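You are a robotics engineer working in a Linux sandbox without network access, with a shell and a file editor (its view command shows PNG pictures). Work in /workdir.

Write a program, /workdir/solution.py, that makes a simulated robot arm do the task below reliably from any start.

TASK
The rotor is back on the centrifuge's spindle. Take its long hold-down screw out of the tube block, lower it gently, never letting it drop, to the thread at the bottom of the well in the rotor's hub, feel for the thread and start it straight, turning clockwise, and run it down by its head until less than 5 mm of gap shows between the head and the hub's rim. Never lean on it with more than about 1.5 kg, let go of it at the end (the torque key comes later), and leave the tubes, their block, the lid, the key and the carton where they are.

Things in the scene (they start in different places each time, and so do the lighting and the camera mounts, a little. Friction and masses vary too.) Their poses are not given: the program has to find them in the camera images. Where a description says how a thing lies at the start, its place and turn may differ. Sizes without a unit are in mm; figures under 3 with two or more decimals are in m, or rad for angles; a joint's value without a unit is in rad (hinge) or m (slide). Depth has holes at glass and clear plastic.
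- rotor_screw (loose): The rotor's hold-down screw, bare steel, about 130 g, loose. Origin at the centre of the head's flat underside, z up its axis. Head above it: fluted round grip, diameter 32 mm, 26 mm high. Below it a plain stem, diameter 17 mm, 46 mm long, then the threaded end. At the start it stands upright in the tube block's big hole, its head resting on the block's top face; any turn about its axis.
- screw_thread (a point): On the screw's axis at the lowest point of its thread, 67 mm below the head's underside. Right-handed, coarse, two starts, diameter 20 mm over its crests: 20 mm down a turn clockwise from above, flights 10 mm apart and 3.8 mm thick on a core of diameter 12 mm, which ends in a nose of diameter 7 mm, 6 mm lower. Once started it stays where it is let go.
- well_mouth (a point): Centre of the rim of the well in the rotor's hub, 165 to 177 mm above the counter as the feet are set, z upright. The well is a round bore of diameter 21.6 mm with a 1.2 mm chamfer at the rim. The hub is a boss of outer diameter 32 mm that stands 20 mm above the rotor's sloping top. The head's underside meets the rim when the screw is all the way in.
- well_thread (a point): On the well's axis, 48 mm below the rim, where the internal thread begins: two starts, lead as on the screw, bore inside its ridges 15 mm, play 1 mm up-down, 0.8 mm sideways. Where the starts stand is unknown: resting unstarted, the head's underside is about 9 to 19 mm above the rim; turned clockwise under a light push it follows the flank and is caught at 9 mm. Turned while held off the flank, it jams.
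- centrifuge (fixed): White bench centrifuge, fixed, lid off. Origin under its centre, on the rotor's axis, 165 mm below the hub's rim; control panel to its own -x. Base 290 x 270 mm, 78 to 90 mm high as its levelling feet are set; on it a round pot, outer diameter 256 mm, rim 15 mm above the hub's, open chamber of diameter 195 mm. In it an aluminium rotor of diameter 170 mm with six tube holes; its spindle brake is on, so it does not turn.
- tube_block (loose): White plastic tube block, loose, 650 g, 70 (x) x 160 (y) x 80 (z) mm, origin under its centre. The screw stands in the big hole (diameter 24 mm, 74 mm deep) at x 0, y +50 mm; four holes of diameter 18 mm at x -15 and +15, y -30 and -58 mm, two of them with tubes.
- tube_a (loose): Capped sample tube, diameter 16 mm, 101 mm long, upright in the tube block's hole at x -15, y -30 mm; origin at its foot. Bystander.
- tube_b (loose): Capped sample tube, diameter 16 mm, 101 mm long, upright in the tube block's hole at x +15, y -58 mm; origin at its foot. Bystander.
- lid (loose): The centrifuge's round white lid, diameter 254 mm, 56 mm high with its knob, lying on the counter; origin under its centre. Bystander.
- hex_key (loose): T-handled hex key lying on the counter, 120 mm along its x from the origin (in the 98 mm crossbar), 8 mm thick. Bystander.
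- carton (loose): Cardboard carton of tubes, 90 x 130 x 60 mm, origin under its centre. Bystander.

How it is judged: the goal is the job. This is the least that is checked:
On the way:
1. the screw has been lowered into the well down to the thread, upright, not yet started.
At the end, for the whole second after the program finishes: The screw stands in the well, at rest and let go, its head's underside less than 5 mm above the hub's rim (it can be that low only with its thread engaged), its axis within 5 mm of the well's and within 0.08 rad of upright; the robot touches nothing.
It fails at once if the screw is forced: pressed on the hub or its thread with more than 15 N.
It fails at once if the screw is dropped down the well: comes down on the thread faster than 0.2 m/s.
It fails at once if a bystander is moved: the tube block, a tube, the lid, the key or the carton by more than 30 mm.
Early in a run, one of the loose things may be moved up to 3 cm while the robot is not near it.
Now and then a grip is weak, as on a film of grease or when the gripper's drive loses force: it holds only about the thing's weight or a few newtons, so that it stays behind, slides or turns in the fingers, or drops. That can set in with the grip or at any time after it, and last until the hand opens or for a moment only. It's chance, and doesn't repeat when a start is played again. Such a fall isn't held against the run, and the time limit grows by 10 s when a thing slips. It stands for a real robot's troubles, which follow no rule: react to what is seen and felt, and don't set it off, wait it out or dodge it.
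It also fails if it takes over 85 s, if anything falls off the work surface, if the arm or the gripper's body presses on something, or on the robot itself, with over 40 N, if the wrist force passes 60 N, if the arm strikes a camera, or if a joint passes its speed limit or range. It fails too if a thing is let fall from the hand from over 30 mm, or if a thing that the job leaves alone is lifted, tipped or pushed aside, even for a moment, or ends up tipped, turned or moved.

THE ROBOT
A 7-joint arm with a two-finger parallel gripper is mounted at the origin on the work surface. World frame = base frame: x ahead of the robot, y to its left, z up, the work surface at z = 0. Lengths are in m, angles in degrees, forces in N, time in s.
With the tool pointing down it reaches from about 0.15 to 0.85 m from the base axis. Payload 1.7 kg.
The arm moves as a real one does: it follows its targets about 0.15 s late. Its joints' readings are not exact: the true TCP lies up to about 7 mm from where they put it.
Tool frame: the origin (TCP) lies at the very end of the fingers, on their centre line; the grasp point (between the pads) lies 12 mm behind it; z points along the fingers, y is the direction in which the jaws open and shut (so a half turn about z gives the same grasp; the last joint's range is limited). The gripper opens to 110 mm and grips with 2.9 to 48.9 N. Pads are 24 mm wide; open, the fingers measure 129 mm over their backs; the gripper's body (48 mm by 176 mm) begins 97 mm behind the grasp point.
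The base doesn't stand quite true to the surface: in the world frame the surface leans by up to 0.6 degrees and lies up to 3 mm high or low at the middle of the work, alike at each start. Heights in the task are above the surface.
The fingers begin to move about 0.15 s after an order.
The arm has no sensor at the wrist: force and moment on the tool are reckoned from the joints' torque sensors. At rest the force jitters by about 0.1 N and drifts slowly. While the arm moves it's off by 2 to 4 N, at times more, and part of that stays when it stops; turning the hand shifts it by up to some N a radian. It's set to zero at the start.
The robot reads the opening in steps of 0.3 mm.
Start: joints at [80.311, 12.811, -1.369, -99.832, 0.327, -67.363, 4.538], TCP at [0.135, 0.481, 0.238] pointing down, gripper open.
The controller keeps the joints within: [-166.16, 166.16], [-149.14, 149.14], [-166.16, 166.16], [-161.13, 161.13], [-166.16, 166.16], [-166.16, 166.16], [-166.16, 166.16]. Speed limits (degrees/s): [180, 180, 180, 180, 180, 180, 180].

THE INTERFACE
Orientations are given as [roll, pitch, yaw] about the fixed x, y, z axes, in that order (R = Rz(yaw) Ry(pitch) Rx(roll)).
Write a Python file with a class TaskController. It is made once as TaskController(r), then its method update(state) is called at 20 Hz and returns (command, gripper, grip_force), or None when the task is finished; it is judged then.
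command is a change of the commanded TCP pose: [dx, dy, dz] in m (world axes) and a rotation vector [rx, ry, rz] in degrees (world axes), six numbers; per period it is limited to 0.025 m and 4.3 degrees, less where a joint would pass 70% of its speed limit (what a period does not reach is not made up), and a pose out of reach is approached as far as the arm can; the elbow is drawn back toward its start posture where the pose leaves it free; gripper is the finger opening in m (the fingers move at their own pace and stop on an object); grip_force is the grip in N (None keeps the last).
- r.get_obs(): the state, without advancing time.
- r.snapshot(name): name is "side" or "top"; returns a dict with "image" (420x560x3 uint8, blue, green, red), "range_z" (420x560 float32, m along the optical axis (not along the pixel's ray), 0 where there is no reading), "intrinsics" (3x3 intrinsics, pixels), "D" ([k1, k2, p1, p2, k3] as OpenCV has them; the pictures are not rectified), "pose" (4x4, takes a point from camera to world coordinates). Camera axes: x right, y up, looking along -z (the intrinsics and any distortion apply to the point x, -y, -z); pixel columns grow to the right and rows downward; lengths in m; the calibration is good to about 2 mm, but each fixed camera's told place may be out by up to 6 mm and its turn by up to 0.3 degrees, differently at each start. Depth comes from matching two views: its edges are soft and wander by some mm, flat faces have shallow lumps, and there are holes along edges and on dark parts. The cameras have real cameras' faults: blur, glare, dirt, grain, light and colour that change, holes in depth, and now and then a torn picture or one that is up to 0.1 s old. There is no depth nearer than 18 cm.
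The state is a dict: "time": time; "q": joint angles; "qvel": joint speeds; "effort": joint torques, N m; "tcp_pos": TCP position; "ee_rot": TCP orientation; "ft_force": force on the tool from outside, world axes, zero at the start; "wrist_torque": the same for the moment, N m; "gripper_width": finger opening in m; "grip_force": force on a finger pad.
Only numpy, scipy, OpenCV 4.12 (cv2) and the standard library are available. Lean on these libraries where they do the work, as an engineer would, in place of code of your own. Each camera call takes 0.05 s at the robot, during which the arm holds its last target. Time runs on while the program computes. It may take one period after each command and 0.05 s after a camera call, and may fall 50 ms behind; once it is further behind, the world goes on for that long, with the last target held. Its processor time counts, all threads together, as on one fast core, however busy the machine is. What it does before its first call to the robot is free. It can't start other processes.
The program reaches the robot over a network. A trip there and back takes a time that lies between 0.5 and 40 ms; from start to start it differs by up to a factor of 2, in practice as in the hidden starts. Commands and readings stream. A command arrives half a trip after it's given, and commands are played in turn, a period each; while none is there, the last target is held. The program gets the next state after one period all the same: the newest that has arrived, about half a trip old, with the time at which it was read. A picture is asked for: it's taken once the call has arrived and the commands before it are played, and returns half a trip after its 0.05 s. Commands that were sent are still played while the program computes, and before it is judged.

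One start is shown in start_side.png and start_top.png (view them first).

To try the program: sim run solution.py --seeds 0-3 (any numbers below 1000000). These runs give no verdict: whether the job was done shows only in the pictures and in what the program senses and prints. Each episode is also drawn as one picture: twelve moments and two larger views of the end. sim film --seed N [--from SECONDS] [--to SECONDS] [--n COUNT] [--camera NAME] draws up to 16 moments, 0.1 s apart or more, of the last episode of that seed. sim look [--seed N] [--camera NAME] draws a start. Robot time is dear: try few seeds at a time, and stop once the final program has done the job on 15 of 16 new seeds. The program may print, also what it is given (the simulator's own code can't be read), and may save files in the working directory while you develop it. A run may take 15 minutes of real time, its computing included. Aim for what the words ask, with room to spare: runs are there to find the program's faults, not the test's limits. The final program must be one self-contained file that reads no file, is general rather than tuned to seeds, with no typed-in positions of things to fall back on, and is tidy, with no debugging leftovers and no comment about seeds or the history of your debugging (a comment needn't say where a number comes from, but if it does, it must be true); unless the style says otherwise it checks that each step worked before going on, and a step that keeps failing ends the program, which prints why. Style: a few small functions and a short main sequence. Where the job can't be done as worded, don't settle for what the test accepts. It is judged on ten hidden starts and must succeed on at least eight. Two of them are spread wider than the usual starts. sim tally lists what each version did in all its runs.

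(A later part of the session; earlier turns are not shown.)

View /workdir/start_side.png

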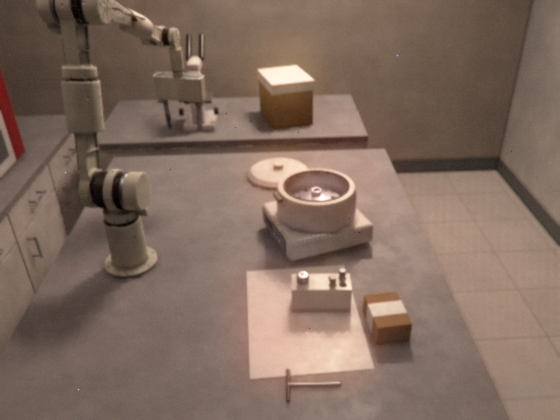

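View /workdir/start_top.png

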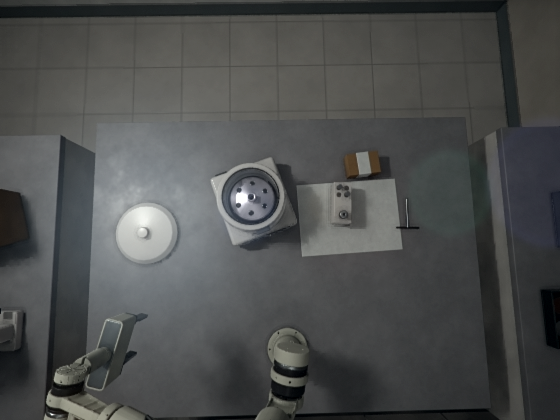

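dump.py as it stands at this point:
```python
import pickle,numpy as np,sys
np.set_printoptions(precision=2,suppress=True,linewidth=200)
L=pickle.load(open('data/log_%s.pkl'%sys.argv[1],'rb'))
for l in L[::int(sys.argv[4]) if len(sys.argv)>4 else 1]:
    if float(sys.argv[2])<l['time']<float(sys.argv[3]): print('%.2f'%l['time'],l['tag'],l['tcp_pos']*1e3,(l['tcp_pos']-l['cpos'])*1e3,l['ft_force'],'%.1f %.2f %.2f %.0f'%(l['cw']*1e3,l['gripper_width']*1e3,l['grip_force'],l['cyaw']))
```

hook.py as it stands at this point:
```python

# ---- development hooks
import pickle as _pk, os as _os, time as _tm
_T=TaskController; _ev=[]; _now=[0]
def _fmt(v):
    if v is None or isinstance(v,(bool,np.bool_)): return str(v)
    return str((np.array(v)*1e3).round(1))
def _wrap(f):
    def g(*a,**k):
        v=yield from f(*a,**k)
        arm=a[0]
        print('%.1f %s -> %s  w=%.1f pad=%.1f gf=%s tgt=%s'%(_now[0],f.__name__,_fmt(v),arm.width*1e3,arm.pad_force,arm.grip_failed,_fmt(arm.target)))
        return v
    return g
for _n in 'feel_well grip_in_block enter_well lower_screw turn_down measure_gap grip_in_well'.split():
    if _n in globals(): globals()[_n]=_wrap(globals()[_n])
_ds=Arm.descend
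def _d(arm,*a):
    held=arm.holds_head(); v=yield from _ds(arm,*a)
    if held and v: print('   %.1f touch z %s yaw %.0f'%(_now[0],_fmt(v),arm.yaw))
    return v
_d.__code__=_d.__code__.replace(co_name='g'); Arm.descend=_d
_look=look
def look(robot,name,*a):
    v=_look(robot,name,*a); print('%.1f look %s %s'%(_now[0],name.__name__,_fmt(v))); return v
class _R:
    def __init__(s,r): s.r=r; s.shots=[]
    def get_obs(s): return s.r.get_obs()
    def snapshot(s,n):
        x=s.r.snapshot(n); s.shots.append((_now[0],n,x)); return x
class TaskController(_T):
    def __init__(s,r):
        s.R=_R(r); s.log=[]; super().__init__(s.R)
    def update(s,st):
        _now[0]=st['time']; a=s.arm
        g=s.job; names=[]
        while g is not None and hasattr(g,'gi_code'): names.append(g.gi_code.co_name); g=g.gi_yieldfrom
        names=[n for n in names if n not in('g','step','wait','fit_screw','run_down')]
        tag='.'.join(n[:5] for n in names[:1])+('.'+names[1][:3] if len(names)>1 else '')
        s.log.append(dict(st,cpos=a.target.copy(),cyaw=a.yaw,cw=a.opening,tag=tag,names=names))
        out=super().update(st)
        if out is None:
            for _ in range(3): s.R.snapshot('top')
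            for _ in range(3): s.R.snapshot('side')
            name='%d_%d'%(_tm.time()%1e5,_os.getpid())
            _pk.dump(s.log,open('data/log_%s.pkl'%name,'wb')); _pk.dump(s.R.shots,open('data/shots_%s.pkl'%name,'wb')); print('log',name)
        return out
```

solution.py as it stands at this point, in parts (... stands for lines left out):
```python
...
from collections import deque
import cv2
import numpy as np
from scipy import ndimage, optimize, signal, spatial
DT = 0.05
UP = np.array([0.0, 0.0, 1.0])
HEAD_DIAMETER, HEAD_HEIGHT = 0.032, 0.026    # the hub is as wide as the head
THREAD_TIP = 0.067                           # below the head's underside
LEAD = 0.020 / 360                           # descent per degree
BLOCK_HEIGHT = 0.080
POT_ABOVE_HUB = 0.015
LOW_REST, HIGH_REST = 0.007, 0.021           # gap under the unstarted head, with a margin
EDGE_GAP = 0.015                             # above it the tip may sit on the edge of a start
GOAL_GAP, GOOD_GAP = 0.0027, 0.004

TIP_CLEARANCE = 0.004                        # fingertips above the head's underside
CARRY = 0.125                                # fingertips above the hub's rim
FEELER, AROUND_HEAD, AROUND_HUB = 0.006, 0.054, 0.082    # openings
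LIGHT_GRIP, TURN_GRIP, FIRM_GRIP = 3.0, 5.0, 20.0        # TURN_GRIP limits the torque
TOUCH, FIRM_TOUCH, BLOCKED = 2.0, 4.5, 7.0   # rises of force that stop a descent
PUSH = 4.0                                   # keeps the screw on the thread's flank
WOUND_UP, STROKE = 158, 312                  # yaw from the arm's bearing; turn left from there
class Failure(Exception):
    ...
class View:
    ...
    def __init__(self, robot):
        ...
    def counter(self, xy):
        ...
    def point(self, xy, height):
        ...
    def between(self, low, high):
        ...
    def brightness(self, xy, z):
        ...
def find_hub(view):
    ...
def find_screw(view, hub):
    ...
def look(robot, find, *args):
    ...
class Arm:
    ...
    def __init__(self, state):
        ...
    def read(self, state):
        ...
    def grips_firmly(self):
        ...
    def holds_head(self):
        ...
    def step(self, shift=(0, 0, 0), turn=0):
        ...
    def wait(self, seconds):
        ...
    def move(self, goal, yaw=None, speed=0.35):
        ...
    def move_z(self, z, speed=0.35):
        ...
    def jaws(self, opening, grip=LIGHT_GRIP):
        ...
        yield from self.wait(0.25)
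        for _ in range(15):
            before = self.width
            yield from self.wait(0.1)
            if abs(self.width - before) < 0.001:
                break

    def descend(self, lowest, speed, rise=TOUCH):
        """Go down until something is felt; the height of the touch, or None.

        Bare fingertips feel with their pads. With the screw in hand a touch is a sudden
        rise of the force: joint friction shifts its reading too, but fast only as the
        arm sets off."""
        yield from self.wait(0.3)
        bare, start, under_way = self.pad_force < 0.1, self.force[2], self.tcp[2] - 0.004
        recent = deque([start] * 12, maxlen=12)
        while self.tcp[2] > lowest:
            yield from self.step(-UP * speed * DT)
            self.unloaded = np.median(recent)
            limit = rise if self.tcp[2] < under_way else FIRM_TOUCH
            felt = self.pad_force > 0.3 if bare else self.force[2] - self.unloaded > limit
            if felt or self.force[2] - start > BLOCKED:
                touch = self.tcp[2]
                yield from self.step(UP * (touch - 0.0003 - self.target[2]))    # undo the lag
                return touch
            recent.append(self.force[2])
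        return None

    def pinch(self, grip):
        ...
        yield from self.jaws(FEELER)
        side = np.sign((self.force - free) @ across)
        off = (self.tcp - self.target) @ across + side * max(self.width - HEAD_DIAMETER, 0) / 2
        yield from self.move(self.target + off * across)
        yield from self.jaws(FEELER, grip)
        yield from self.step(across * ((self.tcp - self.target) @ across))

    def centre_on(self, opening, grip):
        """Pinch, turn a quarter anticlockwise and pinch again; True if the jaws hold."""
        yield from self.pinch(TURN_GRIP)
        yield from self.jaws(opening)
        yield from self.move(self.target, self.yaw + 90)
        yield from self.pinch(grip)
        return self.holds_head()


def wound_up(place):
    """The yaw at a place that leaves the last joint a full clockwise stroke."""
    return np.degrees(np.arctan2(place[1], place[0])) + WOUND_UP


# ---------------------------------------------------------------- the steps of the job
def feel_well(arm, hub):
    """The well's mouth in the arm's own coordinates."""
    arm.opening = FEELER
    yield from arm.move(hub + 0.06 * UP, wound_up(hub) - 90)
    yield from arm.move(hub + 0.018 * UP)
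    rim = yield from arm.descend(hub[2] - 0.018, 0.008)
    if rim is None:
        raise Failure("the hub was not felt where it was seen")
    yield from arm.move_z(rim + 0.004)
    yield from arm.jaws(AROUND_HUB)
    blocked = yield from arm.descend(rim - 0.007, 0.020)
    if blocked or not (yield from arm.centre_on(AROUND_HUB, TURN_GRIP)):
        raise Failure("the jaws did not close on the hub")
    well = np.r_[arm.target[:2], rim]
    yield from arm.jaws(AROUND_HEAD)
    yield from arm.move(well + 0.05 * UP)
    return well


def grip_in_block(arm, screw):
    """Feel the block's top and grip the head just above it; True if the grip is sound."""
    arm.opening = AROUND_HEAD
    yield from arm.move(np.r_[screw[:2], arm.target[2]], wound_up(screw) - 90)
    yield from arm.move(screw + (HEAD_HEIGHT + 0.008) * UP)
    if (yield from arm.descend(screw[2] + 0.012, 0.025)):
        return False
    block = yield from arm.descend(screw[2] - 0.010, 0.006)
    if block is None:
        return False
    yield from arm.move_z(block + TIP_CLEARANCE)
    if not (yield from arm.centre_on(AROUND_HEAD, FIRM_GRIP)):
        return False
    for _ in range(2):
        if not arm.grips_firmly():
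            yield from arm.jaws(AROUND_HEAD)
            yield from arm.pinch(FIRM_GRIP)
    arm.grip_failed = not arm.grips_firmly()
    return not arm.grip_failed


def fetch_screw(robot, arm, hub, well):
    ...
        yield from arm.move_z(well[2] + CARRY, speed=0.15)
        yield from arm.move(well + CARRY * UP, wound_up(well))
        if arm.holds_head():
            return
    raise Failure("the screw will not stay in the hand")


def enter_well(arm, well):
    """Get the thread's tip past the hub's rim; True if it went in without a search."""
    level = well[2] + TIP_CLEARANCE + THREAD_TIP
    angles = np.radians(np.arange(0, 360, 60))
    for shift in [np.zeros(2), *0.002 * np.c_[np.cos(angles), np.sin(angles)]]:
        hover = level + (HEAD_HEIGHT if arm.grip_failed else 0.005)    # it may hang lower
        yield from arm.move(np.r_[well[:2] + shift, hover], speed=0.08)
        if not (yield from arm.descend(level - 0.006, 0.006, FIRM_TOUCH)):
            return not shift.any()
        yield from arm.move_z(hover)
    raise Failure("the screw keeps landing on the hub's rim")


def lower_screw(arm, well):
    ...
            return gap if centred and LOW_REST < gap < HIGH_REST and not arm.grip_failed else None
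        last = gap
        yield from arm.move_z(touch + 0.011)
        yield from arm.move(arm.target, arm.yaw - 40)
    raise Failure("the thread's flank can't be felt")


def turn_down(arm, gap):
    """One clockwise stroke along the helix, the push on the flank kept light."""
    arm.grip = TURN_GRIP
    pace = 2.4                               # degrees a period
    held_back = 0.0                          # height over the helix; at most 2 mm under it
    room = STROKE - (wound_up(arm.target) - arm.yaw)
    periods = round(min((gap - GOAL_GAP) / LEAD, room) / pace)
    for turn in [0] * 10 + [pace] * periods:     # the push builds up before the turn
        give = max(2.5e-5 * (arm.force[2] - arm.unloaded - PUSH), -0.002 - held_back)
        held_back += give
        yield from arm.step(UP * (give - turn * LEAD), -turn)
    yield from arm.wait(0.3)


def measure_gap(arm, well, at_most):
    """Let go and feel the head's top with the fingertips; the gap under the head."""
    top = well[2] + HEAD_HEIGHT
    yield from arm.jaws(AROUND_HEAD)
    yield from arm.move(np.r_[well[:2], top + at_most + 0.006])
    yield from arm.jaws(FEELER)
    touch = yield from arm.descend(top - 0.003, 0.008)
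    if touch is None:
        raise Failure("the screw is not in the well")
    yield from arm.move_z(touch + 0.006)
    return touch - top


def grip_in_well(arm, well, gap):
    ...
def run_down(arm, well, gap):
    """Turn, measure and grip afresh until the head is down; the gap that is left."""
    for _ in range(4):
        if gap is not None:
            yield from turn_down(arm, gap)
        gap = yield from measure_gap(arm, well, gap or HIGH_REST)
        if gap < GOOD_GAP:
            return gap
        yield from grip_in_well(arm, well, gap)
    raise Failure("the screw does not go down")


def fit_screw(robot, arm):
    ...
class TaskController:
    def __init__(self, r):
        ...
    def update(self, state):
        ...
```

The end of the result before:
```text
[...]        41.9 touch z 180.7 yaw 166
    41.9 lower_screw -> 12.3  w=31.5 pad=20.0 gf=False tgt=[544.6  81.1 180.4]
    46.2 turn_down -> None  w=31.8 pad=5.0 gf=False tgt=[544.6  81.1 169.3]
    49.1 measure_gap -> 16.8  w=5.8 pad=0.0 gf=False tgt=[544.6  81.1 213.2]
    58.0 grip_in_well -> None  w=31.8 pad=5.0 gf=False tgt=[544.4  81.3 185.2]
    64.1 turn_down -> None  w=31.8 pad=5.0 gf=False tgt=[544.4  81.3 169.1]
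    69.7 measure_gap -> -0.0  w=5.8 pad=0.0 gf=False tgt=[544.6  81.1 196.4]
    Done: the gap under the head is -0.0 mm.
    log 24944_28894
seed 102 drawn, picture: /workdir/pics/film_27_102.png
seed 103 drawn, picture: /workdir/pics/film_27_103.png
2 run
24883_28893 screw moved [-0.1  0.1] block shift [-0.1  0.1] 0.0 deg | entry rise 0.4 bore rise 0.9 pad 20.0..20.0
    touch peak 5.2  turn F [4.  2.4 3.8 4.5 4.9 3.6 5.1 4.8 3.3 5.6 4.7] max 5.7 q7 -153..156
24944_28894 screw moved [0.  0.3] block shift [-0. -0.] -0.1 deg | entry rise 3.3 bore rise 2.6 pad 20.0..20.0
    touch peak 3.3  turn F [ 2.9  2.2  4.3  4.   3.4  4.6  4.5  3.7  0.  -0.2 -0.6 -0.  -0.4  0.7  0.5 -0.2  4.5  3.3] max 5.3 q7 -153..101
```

```bash
cd /workdir; python3 plot.py 24944_28894 31 72; python3 dump.py 24944_28894 45.8 49.4; sim film --seed 103 --from 45.5 --to 50.5 --n 4
```

View /workdir/pics/plot.png

```text
45.85 turn_ [544.4   80.92 170.58] [-0.25 -0.14  1.01] [-0.48 -0.91  4.47] 6.0 31.85 5.00 -2
45.90 turn_ [544.36  80.91 170.42] [-0.28 -0.16  0.97] [-0.77 -1.39  4.72] 6.0 31.85 5.00 -4
45.95 turn_ [544.31  80.92 170.26] [-0.33 -0.15  0.93] [-1.24 -0.7   4.72] 6.0 31.85 5.00 -6
46.00 turn_ [544.27  80.93 170.14] [-0.37 -0.13  0.81] [-1.28 -1.47  4.44] 6.0 31.85 5.00 -6
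46.05 turn_ [544.26  80.96 170.  ] [-0.39 -0.11  0.67] [-0.89 -1.04  4.82] 6.0 31.85 5.00 -6
46.10 turn_ [544.25  80.91 169.89] [-0.4  -0.16  0.57] [-1.53 -0.79  3.84] 6.0 31.85 5.00 -6
46.15 turn_ [544.3   80.95 169.84] [-0.35 -0.12  0.51] [-2.04 -1.66  4.9 ] 6.0 31.85 5.00 -6
46.20 turn_ [544.48  80.97 169.78] [-0.17 -0.09  0.45] [-2.3  -1.85  4.58] 6.0 31.85 5.00 -6
46.25 turn_ [544.75  81.14 169.73] [0.1  0.08 0.41] [-2.6  -1.82  4.68] 6.0 31.85 5.00 -6
46.30 measu.jaw [544.85  81.33 169.63] [0.21 0.27 0.3 ] [-2.73 -1.7   3.84] 54.0 31.85 2.99 -6
46.35 measu.jaw [544.81  81.51 169.51] [0.17 0.44 0.18] [-2.5  -1.42  4.01] 54.0 31.85 2.99 -6
46.40 measu.jaw [544.77  81.5  169.49] [0.12 0.44 0.16] [-2.59 -1.5   3.7 ] 54.0 31.85 2.99 -6
46.45 measu.jaw [544.63  81.52 169.4 ] [-0.02  0.46  0.07] [-3.1  -1.05  0.45] 54.0 32.50 0.00 -6
46.50 measu.jaw [544.02  81.61 168.98] [-0.63  0.54 -0.35] [-2.55 -0.95  0.34] 54.0 37.38 0.00 -6
46.55 measu.jaw [543.77  81.48 168.75] [-0.88  0.42 -0.58] [-2.55 -0.99 -0.21] 54.0 44.20 0.00 -6
46.60 measu.jaw [543.85  81.4  168.73] [-0.8   0.34 -0.59] [-2.4  -0.9  -0.03] 54.0 50.37 0.00 -6
46.65 measu.jaw [544.09  81.28 168.91] [-0.56  0.22 -0.42] [-2.32 -0.75 -0.15] 54.0 52.65 0.00 -6
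46.70 measu.jaw [544.23  81.22 169.09] [-0.42  0.16 -0.24] [-2.4  -0.6  -0.32] 54.0 53.62 0.00 -6
46.75 measu.jaw [544.35  81.18 169.26] [-0.3   0.12 -0.07] [-2.53 -0.64 -0.44] 54.0 53.95 0.00 -6
46.80 measu.jaw [544.44  81.21 169.39] [-0.21  0.15  0.07] [-2.32 -0.66 -0.57] 54.0 53.95 0.00 -6
46.85 measu.mov [544.52  81.12 169.46] [-0.13  0.06 -0.78] [-2.35 -0.76 -0.59] 54.0 53.95 0.00 -6
46.90 measu.mov [544.55  81.12 169.54] [-0.09  0.05 -3.22] [-2.34 -0.9  -0.77] 54.0 53.95 0.00 -6
46.95 measu.mov [544.64  81.14 169.8 ] [-0.01  0.07 -6.72] [-2.46 -0.92 -0.98] 54.0 53.95 0.00 -6
47.00 measu.mov [544.74  81.09 170.63] [  0.09   0.03 -10.53] [-2.11 -0.77 -1.41] 54.0 53.95 0.00 -6
47.05 measu.mov [543.9   80.89 172.22] [ -0.75  -0.18 -14.13] [-2.26 -0.98 -2.09] 54.0 53.95 0.00 -6
47.10 measu.mov [543.43  80.8  175.15] [ -1.22  -0.26 -16.55] [-2.01 -0.96 -2.18] 54.0 53.95 0.00 -6
47.15 measu.mov [543.63  80.87 179.45] [ -1.02  -0.19 -17.43] [-2.17 -1.06 -2.31] 54.0 53.95 0.00 -6
47.20 measu.mov [544.1   80.95 184.58] [ -0.55  -0.11 -16.95] [-1.22 -1.14 -2.35] 54.0 53.95 0.00 -6
47.25 measu.mov [544.43  81.   189.95] [ -0.22  -0.06 -15.34] [-0.96 -1.71 -1.87] 54.0 53.95 0.00 -6
47.30 measu.mov [544.72  81.09 195.26] [  0.08   0.03 -12.55] [-0.73 -1.4  -2.  ] 54.0 53.95 0.00 -6
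47.35 measu.mov [544.93  81.15 200.05] [ 0.28  0.09 -8.67] [-1.14 -0.96 -2.25] 54.0 53.95 0.00 -6
47.40 measu.jaw [545.06  81.19 203.98] [ 0.41  0.13 -4.74] [-1.6  -0.38 -1.73] 6.0 53.95 0.00 -6
47.45 measu.jaw [545.15  81.19 206.76] [ 0.5   0.13 -1.97] [-2.01 -0.97 -1.46] 6.0 53.95 0.00 -6
47.50 measu.jaw [545.13  81.19 208.28] [ 0.48  0.12 -0.45] [-1.63 -1.29 -1.55] 6.0 53.95 0.00 -6
47.55 measu.jaw [544.98  81.17 208.83] [0.34 0.1  0.11] [-1.84 -1.25 -2.12] 6.0 53.30 0.00 -6
47.60 measu.jaw [544.97  81.19 209.04] [0.32 0.13 0.32] [-1.8  -1.37 -2.1 ] 6.0 48.42 0.00 -6
47.65 measu.jaw [545.17  81.26 209.23] [0.52 0.19 0.51] [-1.85 -1.24 -2.03] 6.0 41.60 0.00 -6
47.70 measu.jaw [545.39  81.28 209.34] [0.74 0.22 0.62] [-1.83 -1.35 -1.78] 6.0 33.80 0.00 -6
47.75 measu.jaw [545.41  81.28 209.35] [0.76 0.22 0.63] [-1.85 -1.35 -1.81] 6.0 26.00 0.00 -6
47.80 measu.jaw [545.29  81.24 209.29] [0.64 0.18 0.57] [-1.78 -1.32 -1.79] 6.0 18.20 0.00 -6
47.85 measu.jaw [545.07  81.17 209.15] [0.42 0.1  0.43] [-1.56 -1.26 -1.4 ] 6.0 10.72 0.00 -6
47.90 measu.jaw [544.92  81.15 209.11] [0.27 0.09 0.39] [-1.65 -1.19 -1.43] 6.0 7.80 0.00 -6
47.95 measu.jaw [544.84  81.11 209.1 ] [0.19 0.05 0.38] [-1.3  -1.42 -1.39] 6.0 6.50 0.00 -6
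48.00 measu.jaw [544.76  81.11 209.11] [0.11 0.05 0.39] [-1.21 -1.31 -1.51] 6.0 6.17 0.00 -6
48.05 measu.jaw [544.66  81.08 209.08] [0.01 0.01 0.35] [-1.37 -1.31 -1.44] 6.0 6.17 0.00 -6
48.10 measu.jaw [544.64  81.09 209.12] [-0.01  0.03  0.39] [-1.31 -1.39 -1.3 ] 6.0 6.17 0.00 -6
48.15 measu.des [544.58  81.07 209.09] [-0.06  0.    0.37] [-1.44 -1.5  -1.35] 6.0 5.85 0.00 -6
48.20 measu.des [544.54  81.08 209.11] [-0.11  0.01  0.39] [-1.42 -1.34 -1.26] 6.0 5.85 0.00 -6
48.25 measu.des [544.48  81.05 209.08] [-0.17 -0.02  0.35] [-1.5  -1.43 -1.4 ] 6.0 5.85 0.00 -6
48.30 measu.des [544.47  81.06 209.1 ] [-0.18  0.    0.38] [-1.26 -1.39 -1.42] 6.0 5.85 0.00 -6
48.35 measu.des [544.48  81.05 209.11] [-0.17 -0.01  0.39] [-1.5  -1.45 -1.3 ] 6.0 5.85 0.00 -6
48.40 measu.des [544.52  81.06 209.07] [-0.12 -0.01  0.35] [-1.38 -1.48 -1.27] 6.0 5.85 0.00 -6
48.45 measu.des [544.59  81.07 209.1 ] [-0.06  0.    0.78] [-1.35 -1.53 -1.38] 6.0 5.85 0.00 -6
48.50 measu.des [544.58  81.07 209.07] [-0.07  0.01  1.15] [-1.44 -1.5  -1.41] 6.0 5.85 0.00 -6
48.55 measu.des [544.67  81.13 208.99] [0.02 0.07 1.46] [-1.46 -1.5  -1.25] 6.0 5.85 0.00 -6
48.60 measu.des [544.67  81.11 208.77] [0.03 0.05 1.64] [-1.53 -1.56 -1.28] 6.0 5.85 0.00 -6
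48.65 measu.des [544.68  81.08 208.39] [0.03 0.02 1.66] [-1.65 -1.57 -1.04] 6.0 5.85 0.00 -6
48.70 measu.des [544.67  81.09 208.03] [0.02 0.03 1.7 ] [-2.09 -1.49 -0.61] 6.0 5.85 0.00 -6
48.75 measu.des [544.65  81.08 207.59] [0.   0.02 1.67] [-2.1  -1.46 -0.73] 6.0 5.85 0.00 -6
48.80 measu.des [544.69  81.1  207.24] [0.04 0.03 1.72] [-2.26 -1.41  2.03] 6.0 5.85 1.22 -6
48.85 measu.des [544.88  81.16 207.19] [0.23 0.1  0.25] [-2.67 -1.27  2.95] 6.0 5.85 1.62 -6
48.90 measu.mov [545.1   81.18 207.12] [ 0.45  0.12 -0.47] [-2.61 -1.34  3.82] 6.0 5.85 2.05 -6
48.95 measu.mov [545.14  81.18 207.19] [ 0.49  0.11 -1.96] [-2.68 -1.52  1.57] 6.0 5.85 1.03 -6
49.00 measu.mov [545.13  81.23 207.33] [ 0.48  0.17 -3.7 ] [-2.62 -1.76 -0.32] 6.0 5.85 0.20 -6
49.05 measu.mov [544.83  81.11 207.68] [ 0.18  0.05 -4.9 ] [-2.28 -1.64 -0.62] 6.0 5.85 0.00 -6
49.10 measu.mov [544.04  80.97 208.34] [-0.6 -0.1 -4.9] [-2.39 -1.8  -0.95] 6.0 5.85 0.00 -6
49.15 grip_.mov [543.62  80.85 209.51] [-1.03 -0.21 -3.73] [-2.55 -1.95 -1.22] 54.0 5.85 0.00 -6
49.20 grip_.mov [543.84  80.85 211.03] [-0.81 -0.21 -2.21] [-2.6  -1.62 -1.18] 54.0 5.85 0.00 -5
49.25 grip_.mov [544.22  80.92 212.26] [-0.43 -0.14 -0.98] [-2.84 -1.73 -1.14] 54.0 5.85 0.00 -4
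49.30 grip_.mov [544.48  80.99 212.95] [-0.17 -0.08 -0.29] [-2.87 -1.33 -1.38] 54.0 6.50 0.00 -3
49.35 grip_.mov [544.62  80.99 213.32] [-0.03 -0.07  0.08] [-3.03 -1.29 -1.2 ] 54.0 11.38 0.00 -1
picture: /workdir/pics/part_2_103.png
```

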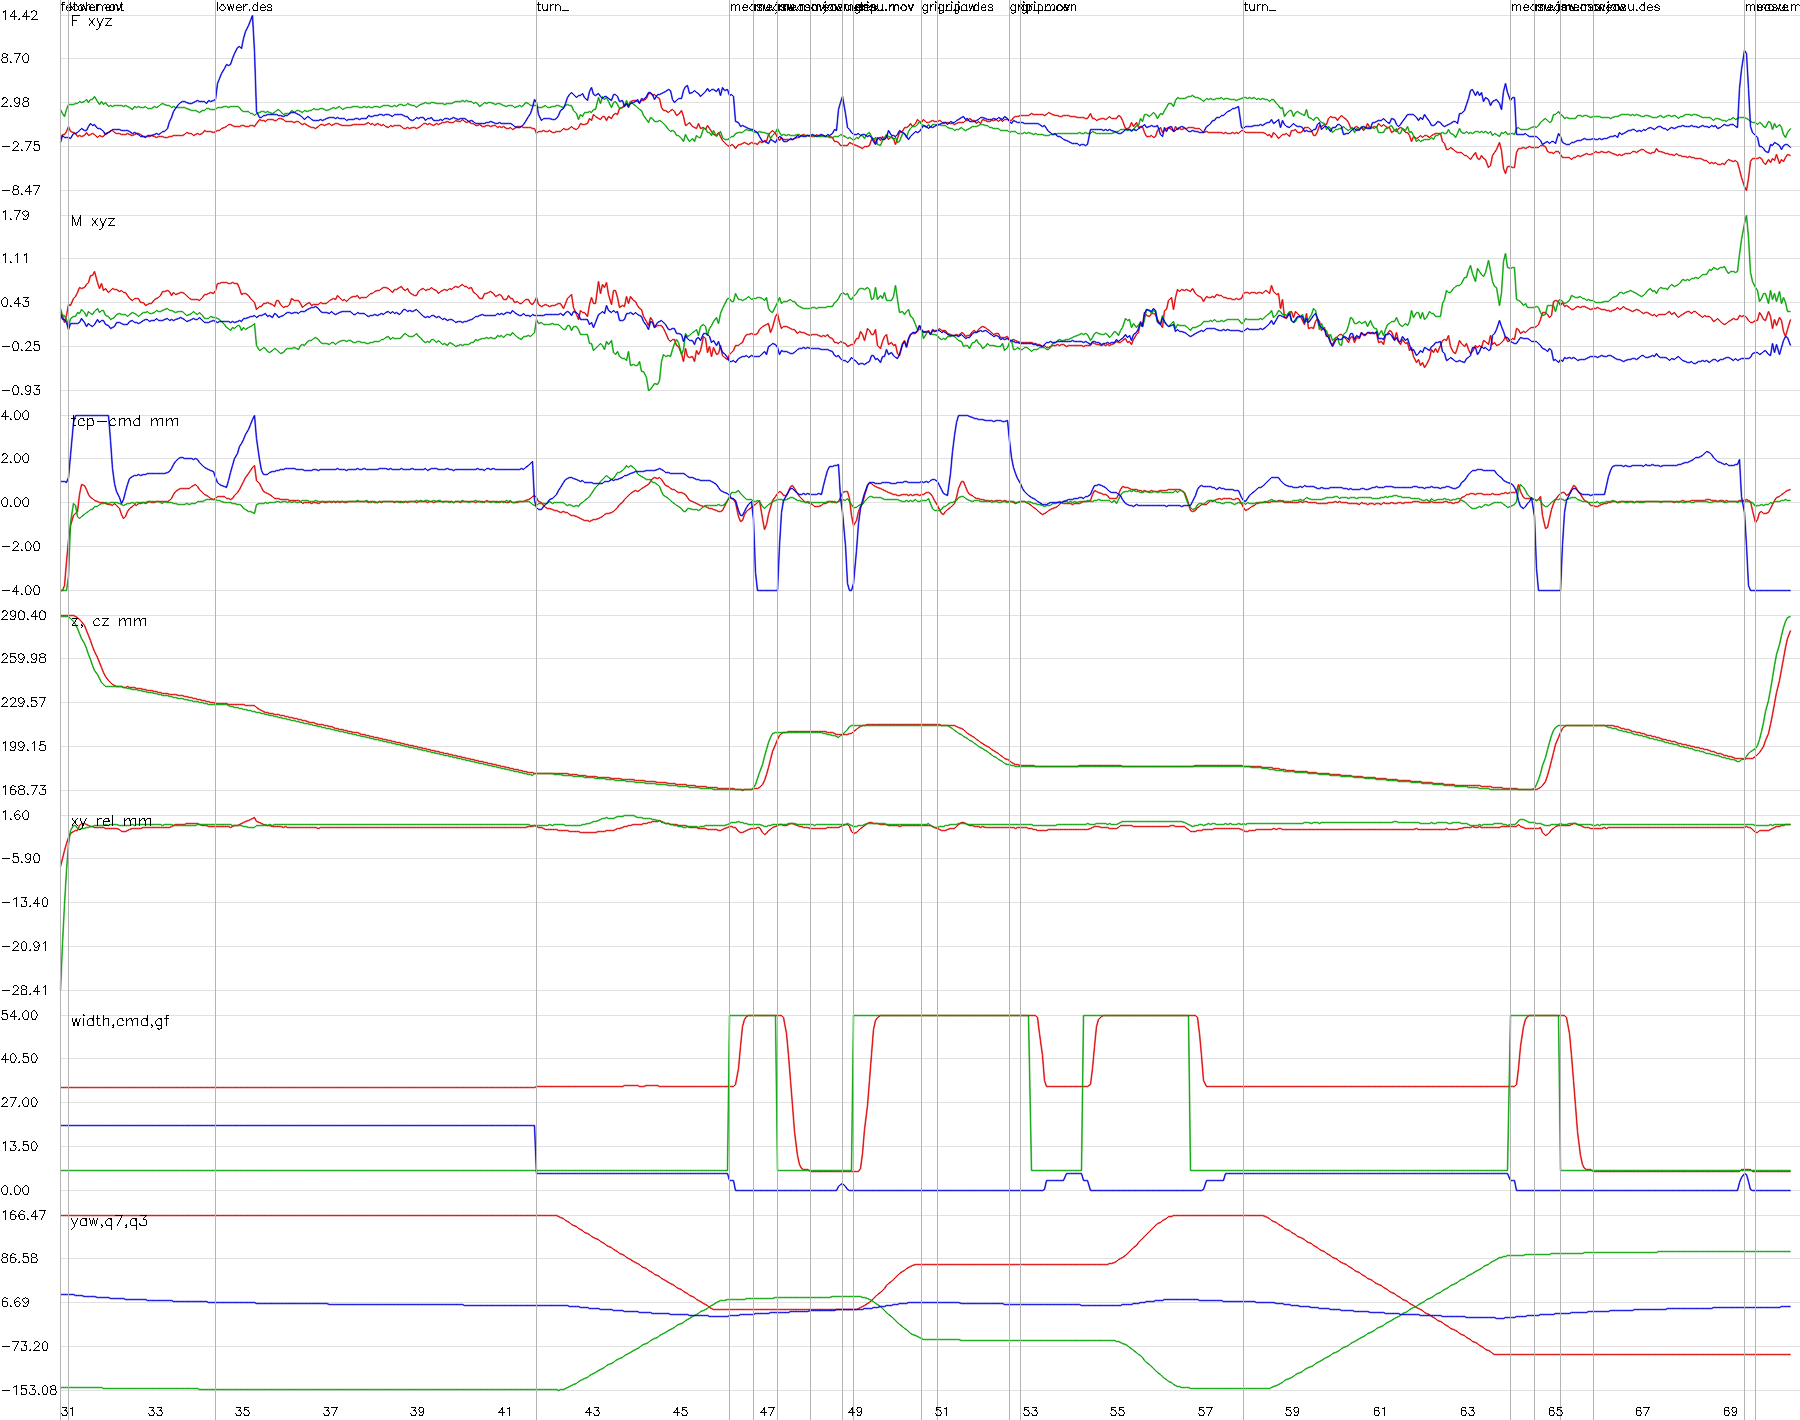

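```bash
cd /workdir; python3 - <<'E'
import pickle,numpy as np,glob
np.set_printoptions(precision=1,suppress=True,linewidth=220)
for f in sorted(glob.glob('data/log_2*')):
    L=pickle.load(open(f,'rb'))
    i=np.array([k for k,l in enumerate(L) if 'pinch' in l['names'] or (l['names'][-3:-1]==['centre_on','jaws'] and l['cw']<0.02)],int)
    if len(i)<50: continue
    segs=np.split(i,np.nonzero(np.diff(i)>1)[0]+1)
    out=[]
    for s in segs[:4]:
        a,b=L[s[0]],L[s[-1]]; y=np.radians(a['cyaw']); ac=np.array([-np.sin(y),np.cos(y),0]); al=np.array([np.cos(y),np.sin(y),0])
        out.append('mv %5.1f defl %4.1f along %4.1f w %.1f'%((b['cpos']-a['cpos'])@ac*1e3,(b['tcp_pos']-b['cpos'])@ac*1e3,(b['tcp_pos']-b['cpos'])@al*1e3,b['gripper_width']*1e3))
    low=[k for k,l in enumerate(L) if l['names'][:1]==['lower_screw'] and 'descend' in l['names']]
    F=np.array([l['ft_force'][2] for l in L])
    print(f[9:20],' | '.join(out),'| rise %.1f tot %.1f'%(max(F[k]-np.median(F[k-12:k]) for k in low[:50]),F[low[:100]].max()-F[low[5]]))
E
python3 dump.py 24944_28894 8.3 14 3
```

```text
23104_5406. mv   3.6 defl -0.0 along  0.0 w 30.2 | mv   7.4 defl -0.0 along -0.0 w 30.2 | mv  -0.1 defl -0.0 along  0.2 w 31.8 | mv   0.1 defl -0.0 along -0.1 w 31.5 | rise 0.6 tot 1.1
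23250_6607. mv   4.8 defl -0.0 along -0.0 w 30.2 | mv   7.0 defl  0.0 along -0.1 w 30.2 | mv  -0.0 defl  0.0 along  0.0 w 31.8 | mv   0.1 defl  0.1 along  0.1 w 31.5 | rise 0.6 tot 0.8
23252_6604. mv   1.4 defl -0.0 along  0.0 w 29.9 | mv   1.9 defl -0.0 along -0.0 w 29.9 | mv   0.0 defl -0.0 along  0.0 w 31.8 | mv   0.2 defl  0.0 along  0.2 w 31.5 | rise 0.7 tot 0.4
23254_6601. mv  -6.2 defl -0.0 along  0.1 w 29.6 | mv  12.6 defl  0.0 along -0.3 w 30.2 | mv   0.2 defl  0.0 along  0.1 w 31.8 | mv   0.3 defl -0.0 along  0.1 w 31.5 | rise 1.8 tot 2.3
23277_6606. mv  -3.8 defl -0.0 along  0.0 w 30.2 | mv   2.8 defl  0.1 along -0.0 w 30.2 | mv  -0.3 defl -0.0 along  0.3 w 31.8 | mv   0.2 defl -0.0 along -0.0 w 31.8 | rise 0.6 tot 0.0
23640_11799 mv  -2.2 defl  0.0 along -0.0 w 30.2 | mv   2.6 defl -0.0 along  0.0 w 30.2 | mv   0.1 defl  0.0 along  0.0 w 31.8 | mv  -0.1 defl -0.0 along  0.1 w 31.5 | rise 0.9 tot 2.0
23641_11797 mv   0.9 defl -0.0 along  0.0 w 29.9 | mv   2.5 defl -0.0 along  0.1 w 29.9 | mv  -0.1 defl  0.0 along  0.1 w 31.8 | mv   0.0 defl -0.0 along  0.1 w 31.5 | rise 0.5 tot 1.6
23643_11801 mv  -2.6 defl -0.0 along  0.1 w 30.2 | mv   2.4 defl -0.0 along -0.0 w 30.2 | mv  -0.1 defl -0.0 along  0.1 w 31.8 | mv   1.2 defl  0.1 along  0.2 w 31.5 | rise 0.4 tot 1.0
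23644_11798 mv  -1.1 defl -0.0 along  0.1 w 29.9 | mv   4.3 defl -0.0 along -0.1 w 29.9 | mv  -0.0 defl -0.0 along  0.2 w 31.8 | mv   0.0 defl -0.0 along  0.1 w 31.5 | rise 0.7 tot 1.2
23813_17059 mv   5.1 defl -0.0 along -0.0 w 30.2 | mv   9.2 defl -0.0 along -0.2 w 30.2 | mv  -0.2 defl -0.0 along  0.1 w 31.8 | mv   0.1 defl  0.0 along  0.1 w 31.5 | rise 0.6 tot 5.3
23938_18272 mv   0.4 defl  0.0 along  0.0 w 30.2 | mv   4.0 defl -0.0 along  0.0 w 30.2 | mv  -0.0 defl -0.0 along  0.0 w 31.8 | mv  -0.1 defl -0.0 along  0.0 w 31.5 | rise 0.6 tot 2.5
24137_20161 mv  -7.1 defl  0.0 along  0.0 w 30.2 | mv   2.0 defl -0.0 along -0.0 w 30.2 | mv  -0.2 defl -0.0 along  0.2 w 31.8 | mv   1.2 defl  0.1 along  0.1 w 31.8 | rise 0.3 tot 0.9
24425_25885 mv   2.8 defl -0.0 along  0.0 w 30.2 | mv   9.2 defl -0.0 along -0.2 w 30.2 | mv   0.2 defl -0.0 along  0.1 w 31.8 | mv   0.4 defl  0.0 along  0.2 w 31.5 | rise 0.3 tot 1.7
24466_25884 mv  -2.5 defl  0.0 along -0.0 w 28.6 | mv  14.4 defl  0.0 along -0.2 w 30.2 | mv   0.2 defl -0.0 along  0.3 w 31.8 | mv   0.4 defl -0.0 along  0.2 w 31.5 | rise 2.1 tot 2.2
24684_27877 mv  -2.6 defl  0.0 along -0.0 w 28.6 | mv  14.4 defl -0.0 along -0.2 w 30.2 | mv   0.2 defl -0.0 along  0.3 w 31.8 | mv   0.4 defl -0.0 along  0.2 w 31.5 | rise 2.0 tot 2.1
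24883_28893 mv   3.6 defl  0.0 along -0.1 w 29.9 | mv   8.9 defl -0.0 along -0.2 w 29.9 | mv   0.3 defl -0.0 along  0.1 w 31.8 | mv   0.4 defl -0.0 along  0.1 w 31.5 | rise 0.5 tot 1.4
24944_28894 mv  -1.3 defl -0.0 along  0.0 w 28.9 | mv  14.6 defl -0.0 along -0.2 w 29.9 | mv   0.2 defl  0.0 along  0.3 w 32.2 | mv   0.3 defl  0.0 along -0.1 w 31.5 | rise 3.7 tot 15.1
8.34 feel_.cen [546.47  95.6  153.75] [-0.01 -0.02  0.31] [ 0.6  -0.67  0.06] 6.0 81.90 0.00 78
8.49 feel_.cen [546.51  95.61 153.6 ] [ 0.03 -0.01  0.17] [ 0.58 -0.84  0.13] 6.0 81.25 0.00 78
8.64 feel_.cen [546.5   95.69 153.45] [0.02 0.06 0.01] [ 0.49 -0.9   0.05] 6.0 62.07 0.00 78
8.79 feel_.cen [546.46  95.64 153.3 ] [-0.02  0.02 -0.13] [ 0.38 -0.67  0.03] 6.0 38.02 0.00 78
8.94 feel_.cen [547.72  95.34 153.33] [ 1.24 -0.28 -0.1 ] [ 3.69 -1.7  -1.64] 6.0 29.25 2.86 78
9.09 feel_.cen [547.65  95.42 153.46] [ 1.04 -0.17  0.03] [ 5.32 -2.05 -3.96] 6.0 29.25 2.96 78
9.24 feel_.cen [547.65  95.42 153.52] [0.09 0.02 0.08] [ 5.63 -1.84 -4.18] 6.0 29.25 2.99 78
9.39 feel_.cen [547.71  95.37 153.53] [0.03 0.01 0.09] [ 5.54 -1.27 -4.28] 6.0 28.93 4.86 78
9.54 feel_.cen [547.73  95.35 153.53] [ 0.05 -0.01  0.09] [ 5.18 -1.01 -4.1 ] 6.0 28.93 4.86 78
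9.69 feel_.cen [547.74  95.39 153.54] [0.04 0.03 0.11] [ 5.18 -1.04 -4.1 ] 6.0 28.93 4.86 78
9.84 feel_.cen [547.64  95.38 153.57] [-0.06  0.03  0.13] [ 5.07 -1.16 -4.46] 82.0 29.25 3.02 78
9.99 feel_.cen [546.18  95.39 153.55] [-1.53  0.03  0.12] [ 0.17 -0.56 -0.88] 82.0 41.60 0.00 78
10.14 feel_.cen [546.59  95.53 153.54] [-1.11  0.17  0.11] [ 0.07 -0.58 -0.61] 82.0 65.32 0.00 78
10.29 feel_.cen [547.06  95.41 153.52] [-0.65  0.05  0.09] [-0.2  -0.44 -0.7 ] 82.0 80.92 0.00 78
10.44 feel_.cen [547.33  95.35 153.49] [-0.38 -0.01  0.05] [-0.46 -0.37 -0.61] 82.0 81.90 0.00 78
10.59 feel_.cen [547.65  95.38 153.62] [-0.05  0.02  0.19] [-0.57 -0.46 -0.88] 82.0 81.90 0.00 80
10.74 feel_.cen [548.41  95.54 154.14] [0.7  0.18 0.71] [-0.88  0.15 -1.03] 82.0 81.90 0.00 86
10.89 feel_.cen [548.88  95.74 154.53] [1.17 0.38 1.1 ] [-0.4   0.22 -0.78] 82.0 81.90 0.00 94
11.04 feel_.cen [548.8   95.7  154.47] [1.1  0.34 1.04] [-1.07  0.55 -0.48] 82.0 81.90 0.00 105
11.19 feel_.cen [548.84  95.67 154.5 ] [1.13 0.31 1.07] [-1.86  0.21 -0.61] 82.0 81.90 0.00 117
11.34 feel_.cen [548.83  95.68 154.51] [1.12 0.32 1.07] [-1.69  1.88  0.46] 82.0 81.90 0.00 129
11.49 feel_.cen [548.82  95.68 154.49] [1.11 0.32 1.06] [-2.02  1.94 -0.13] 82.0 81.90 0.00 141
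11.64 feel_.cen [548.85  95.65 154.52] [1.14 0.29 1.08] [-1.08  1.36 -1.12] 82.0 81.90 0.00 151
11.79 feel_.cen [548.89  95.65 154.54] [1.18 0.29 1.1 ] [-1.78  1.91  0.  ] 82.0 81.90 0.00 160
11.94 feel_.cen [548.93  95.67 154.52] [1.23 0.31 1.09] [-2.57  1.29 -0.46] 82.0 81.90 0.00 166
12.09 feel_.cen [548.99  95.66 154.56] [1.28 0.3  1.13] [-2.08  1.4  -0.67] 82.0 81.90 0.00 168
12.24 feel_.cen [548.88  95.64 154.59] [1.18 0.28 1.16] [-2.47  1.55 -0.86] 82.0 81.90 0.00 168
12.39 feel_.cen [547.81  94.96 154.42] [ 0.1  -0.4   0.99] [-2.22  1.72 -0.65] 6.0 81.90 0.00 168
12.54 feel_.cen [547.73  95.19 154.25] [ 0.02 -0.17  0.81] [-2.01  1.84 -0.44] 6.0 81.25 0.00 168
12.69 feel_.cen [547.72  95.41 153.95] [0.01 0.05 0.52] [-2.27  1.81 -0.66] 6.0 62.07 0.00 168
12.84 feel_.cen [547.05  91.78 153.7 ] [-0.65 -3.58  0.27] [-3.94 -3.53  1.12] 6.0 52.00 3.03 168
12.99 feel_.cen [547.07  91.84 153.71] [-0.64 -3.52  0.27] [-3.79 -3.35  0.56] 6.0 52.00 3.00 168
13.14 feel_.cen [547.02  91.64 153.73] [0.43 1.5  0.29] [-3.6  -3.04  0.51] 6.0 51.67 2.98 168
13.29 feel_.cen [546.26  88.2  153.66] [1.24 5.38 0.23] [-5.14 -2.01  2.72] 6.0 44.52 2.97 168
13.44 feel_.cen [544.78  80.98 153.59] [-0.08 -1.1   0.16] [-4.19  1.34  2.06] 6.0 29.90 5.01 168
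13.59 feel_.cen [544.82  81.05 153.58] [-0.05 -1.03  0.15] [-5.15 -0.49  2.92] 6.0 29.90 5.00 168
13.74 feel_.cen [544.83  81.03 153.58] [ 0.18 -0.04  0.14] [-4.82 -1.32  2.78] 6.0 29.90 5.00 168
13.89 feel_.jaw [544.84  81.09 153.55] [0.2  0.03 0.12] [-4.03 -0.78  2.21] 54.0 30.22 3.00 168
```

```bash
cd /workdir; python3 - <<'E'
s=open('solution.py').read()
def rep(a,b):
    global s
    assert s.count(a)==1,a
    s=s.replace(a,b)
a=s.index('    def descend'); b=s.index('    def pinch')
s=s[:a]+'''    def descend(self, lowest, speed):
        """Go down until something is felt; the height of the touch, or None.

        Bare fingertips feel with their pads. With the screw in hand a touch is a sudden
        rise of the force: joint friction shifts its reading too, but fast only as the
        arm sets off."""
        yield from self.wait(0.3)
        bare, under_way = self.pad_force < 0.1, self.tcp[2] - 0.004
        start, rise = self.force[2], FIRM_TOUCH
        recent = deque([start] * 12, maxlen=12)
        while self.tcp[2] > lowest:
            yield from self.step(-UP * speed * DT)
            self.unloaded = np.median(recent)
            if self.tcp[2] > under_way:
                start = self.unloaded
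            else:
                rise = TOUCH
            felt = self.pad_force > 0.3 if bare else self.force[2] - self.unloaded > rise
            if felt or self.force[2] - start > BLOCKED:
                touch = self.tcp[2]
                yield from self.step(UP * (touch - 0.0003 - self.target[2]))    # undo the lag
                return touch
            recent.append(self.force[2])
        return None

'''+s[b:]
a=s.index('    def centre_on'); b=s.index('def wound_up')
s=s[:a]+'''    def pinch_again(self, opening, turn, grip):
        yield from self.jaws(opening)
        yield from self.move(self.target, self.yaw + turn)
        yield from self.pinch(grip)

    def centre_on(self, opening, grip):
        """Pinch, turn a quarter anticlockwise and pinch again; True if the jaws hold."""
        yield from self.pinch(TURN_GRIP)
        yield from self.pinch_again(opening, 90, grip)
        return self.holds_head()


'''+s[b:]
rep('''    well = np.r_[arm.target[:2], rim]
''','''    if np.linalg.norm((arm.target - hub)[:2]) > 0.008:    # the first pinch may have been edge-on
        yield from arm.pinch_again(AROUND_HEAD, -90, TURN_GRIP)
    well = np.r_[arm.target[:2], rim]
''')
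rep('''            yield from arm.jaws(AROUND_HEAD)
            yield from arm.pinch(FIRM_GRIP)
''','''            yield from arm.pinch_again(AROUND_HEAD, 0, FIRM_GRIP)
''')
a=s.index('def enter_well'); b=s.index('def turn_down')
s=s[:a]+'''def aim(arm, well, misses):
    """Hold the thread's tip just over the well, further along a spiral after each miss."""
    shift = 0.001 * np.sqrt(misses) * np.array([np.cos(2.4 * misses), np.sin(2.4 * misses)])
    room = HEAD_HEIGHT if arm.grip_failed else 0.007      # it may have slid down in the hand
    yield from arm.move_z(well[2] + TIP_CLEARANCE + THREAD_TIP + room, speed=0.08)
    yield from arm.move(np.r_[well[:2] + shift, arm.target[2]])


def lower_screw(arm, well):
    """Lower the screw onto the thread's flank; the gap under its head, None if the hand can't tell.

    On the edge of a start the thread would jam. So after a doubtful touch the screw is lifted
    clear, turned on a little and lowered again, until two touches lie on the same flank."""
    misses, last = 0, np.inf
    yield from aim(arm, well, misses)
    for _ in range(12):
        touch = yield from arm.descend(well[2] + 0.002, 0.007)
        if touch is None or not arm.holds_head():
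            return None
        gap = touch - TIP_CLEARANCE - well[2]
        if gap > RIM_GAP:
            misses += 1
            yield from aim(arm, well, misses)
        elif (gap < EDGE_GAP and not misses) or -0.006 < gap - last < 0.0025:
            return gap if LOW_REST < gap < HIGH_REST and not arm.grip_failed else None
        else:
            last = gap
            yield from arm.move_z(touch + 0.011)
            yield from arm.move(arm.target, arm.yaw - 40)
    raise Failure("the screw does not find the thread")


'''+s[b:]
rep('''GOAL_GAP, GOOD_GAP =''','''RIM_GAP = 0.045                              # above it the tip is caught at the well's mouth
GOAL_GAP, GOOD_GAP =''')
open('solution.py','w').write(s)
E
cat > injA.py <<'E'
_aim=aim
def aim(arm, well, m):
    return (yield from _aim(arm, well+np.array([0.0018,-0.0008,0]),m))
E
cat > pk.py <<'E'
import pickle,numpy as np,sys
for n in sys.argv[1:]:
    L=pickle.load(open('data/log_%s.pkl'%n,'rb')); F=np.array([l['ft_force'][2] for l in L])
    low=[k for k,l in enumerate(L) if l['names'][:1]==['lower_screw']]; tr=[k for k,l in enumerate(L) if l['names'][:1]==['turn_down']]; ms=[k for k,l in enumerate(L) if l['names'][:1]==['measure_gap'] and l['gripper_width']<0.01]
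    if not low: continue
    d=[k for k in low if 'descend' in L[k]['names']]; f0=np.median(F[d]); 
    print(n,'max over baseline: lowering %.1f turning %.1f fingertips %.1f; entry rise %.1f; min pad %.1f; q7 %.0f..%.0f'%(F[low].max()-f0,F[tr].max()-f0 if tr else 0,max([2*L[k]['grip_force'] for k in ms] or [0]),max(F[k]-np.median(F[k-12:k]) for k in d[15:70]),min(L[k]['grip_force'] for k in low[2:]),min(l['q'][6] for l in L),max(l['q'][6] for l in L)))
E
cat solution.py hook.py > dev.py; cat solution.py hook.py injA.py > devA.py; (sim run dev.py --seeds 103; sim run devA.py --seeds 12) | tee out2.txt;  python3 pk.py $(grep -o 'log [0-9_]*' out2.txt | cut -c5-)
```

```text
seed 103: ran (61.91 s, 0.07 s of it while the program computed)
  peaks (forces smoothed over 0.04 s; joint_speed as a share of its limit): {'wrist_N': 10.72, 'joint_speed': 0.42}
  printed:
    0.0 look find_hub [546.5  95.6 162. ]
    18.7 feel_well -> [544.8  81.1 164.4]  w=53.9 pad=0.0 gf=False tgt=[544.8  81.1 214.4]
    18.7 look find_screw [ 459.1 -389.9   67.9]
    30.2 grip_in_block -> True  w=31.5 pad=20.0 gf=False tgt=[ 457.  -404.2   76.5]
       44.3 touch z 186.2 yaw 166
       47.4 touch z 186.9 yaw 126
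    47.4 lower_screw -> 18.5  w=31.5 pad=20.0 gf=False tgt=[544.8  81.1 186.6]
    53.9 turn_down -> None  w=31.8 pad=5.0 gf=False tgt=[544.8  81.1 171.9]
    59.2 measure_gap -> 3.4  w=5.8 pad=0.0 gf=False tgt=[544.8  81.1 199.8]
    Done: the gap under the head is 3.4 mm.
    log 25234_31237
seed 103 drawn, picture: /workdir/pics/film_28_103.png
1 run
seed 12: ran (56.7 s, 0.06 s of it while the program computed)
  peaks (forces smoothed over 0.04 s; joint_speed as a share of its limit): {'wrist_N': 9.84, 'joint_speed': 0.42}
  printed:
    0.0 look find_hub [541.4 175.3 168.9]
    15.5 feel_well -> [540.5 167.7 165.2]  w=53.9 pad=0.0 gf=False tgt=[540.5 167.7 215.2]
    15.5 look find_screw [ 531.9 -329.4   76.7]
    30.1 grip_in_block -> True  w=31.5 pad=20.0 gf=False tgt=[ 531.1 -337.2   76.9]
       45.2 touch z 180.9 yaw 175
    45.2 lower_screw -> 11.6  w=31.5 pad=20.0 gf=False tgt=[542.3 166.9 180.6]
    49.3 turn_down -> None  w=31.8 pad=5.0 gf=False tgt=[542.3 166.9 172.6]
    54.0 measure_gap -> 2.2  w=5.8 pad=0.0 gf=False tgt=[540.5 167.7 199.4]
    Done: the gap under the head is 2.2 mm.
    log 25334_32310
seed 12 drawn, picture: /workdir/pics/film_29_12.png
1 run
25234_31237 max over baseline: lowering 3.3 turning 5.6 fingertips 5.1; entry rise 1.7; min pad 20.0; q7 -153..156
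25334_32310 max over baseline: lowering 3.5 turning 5.2 fingertips 6.2; entry rise 0.5; min pad 20.0; q7 -153..7
```

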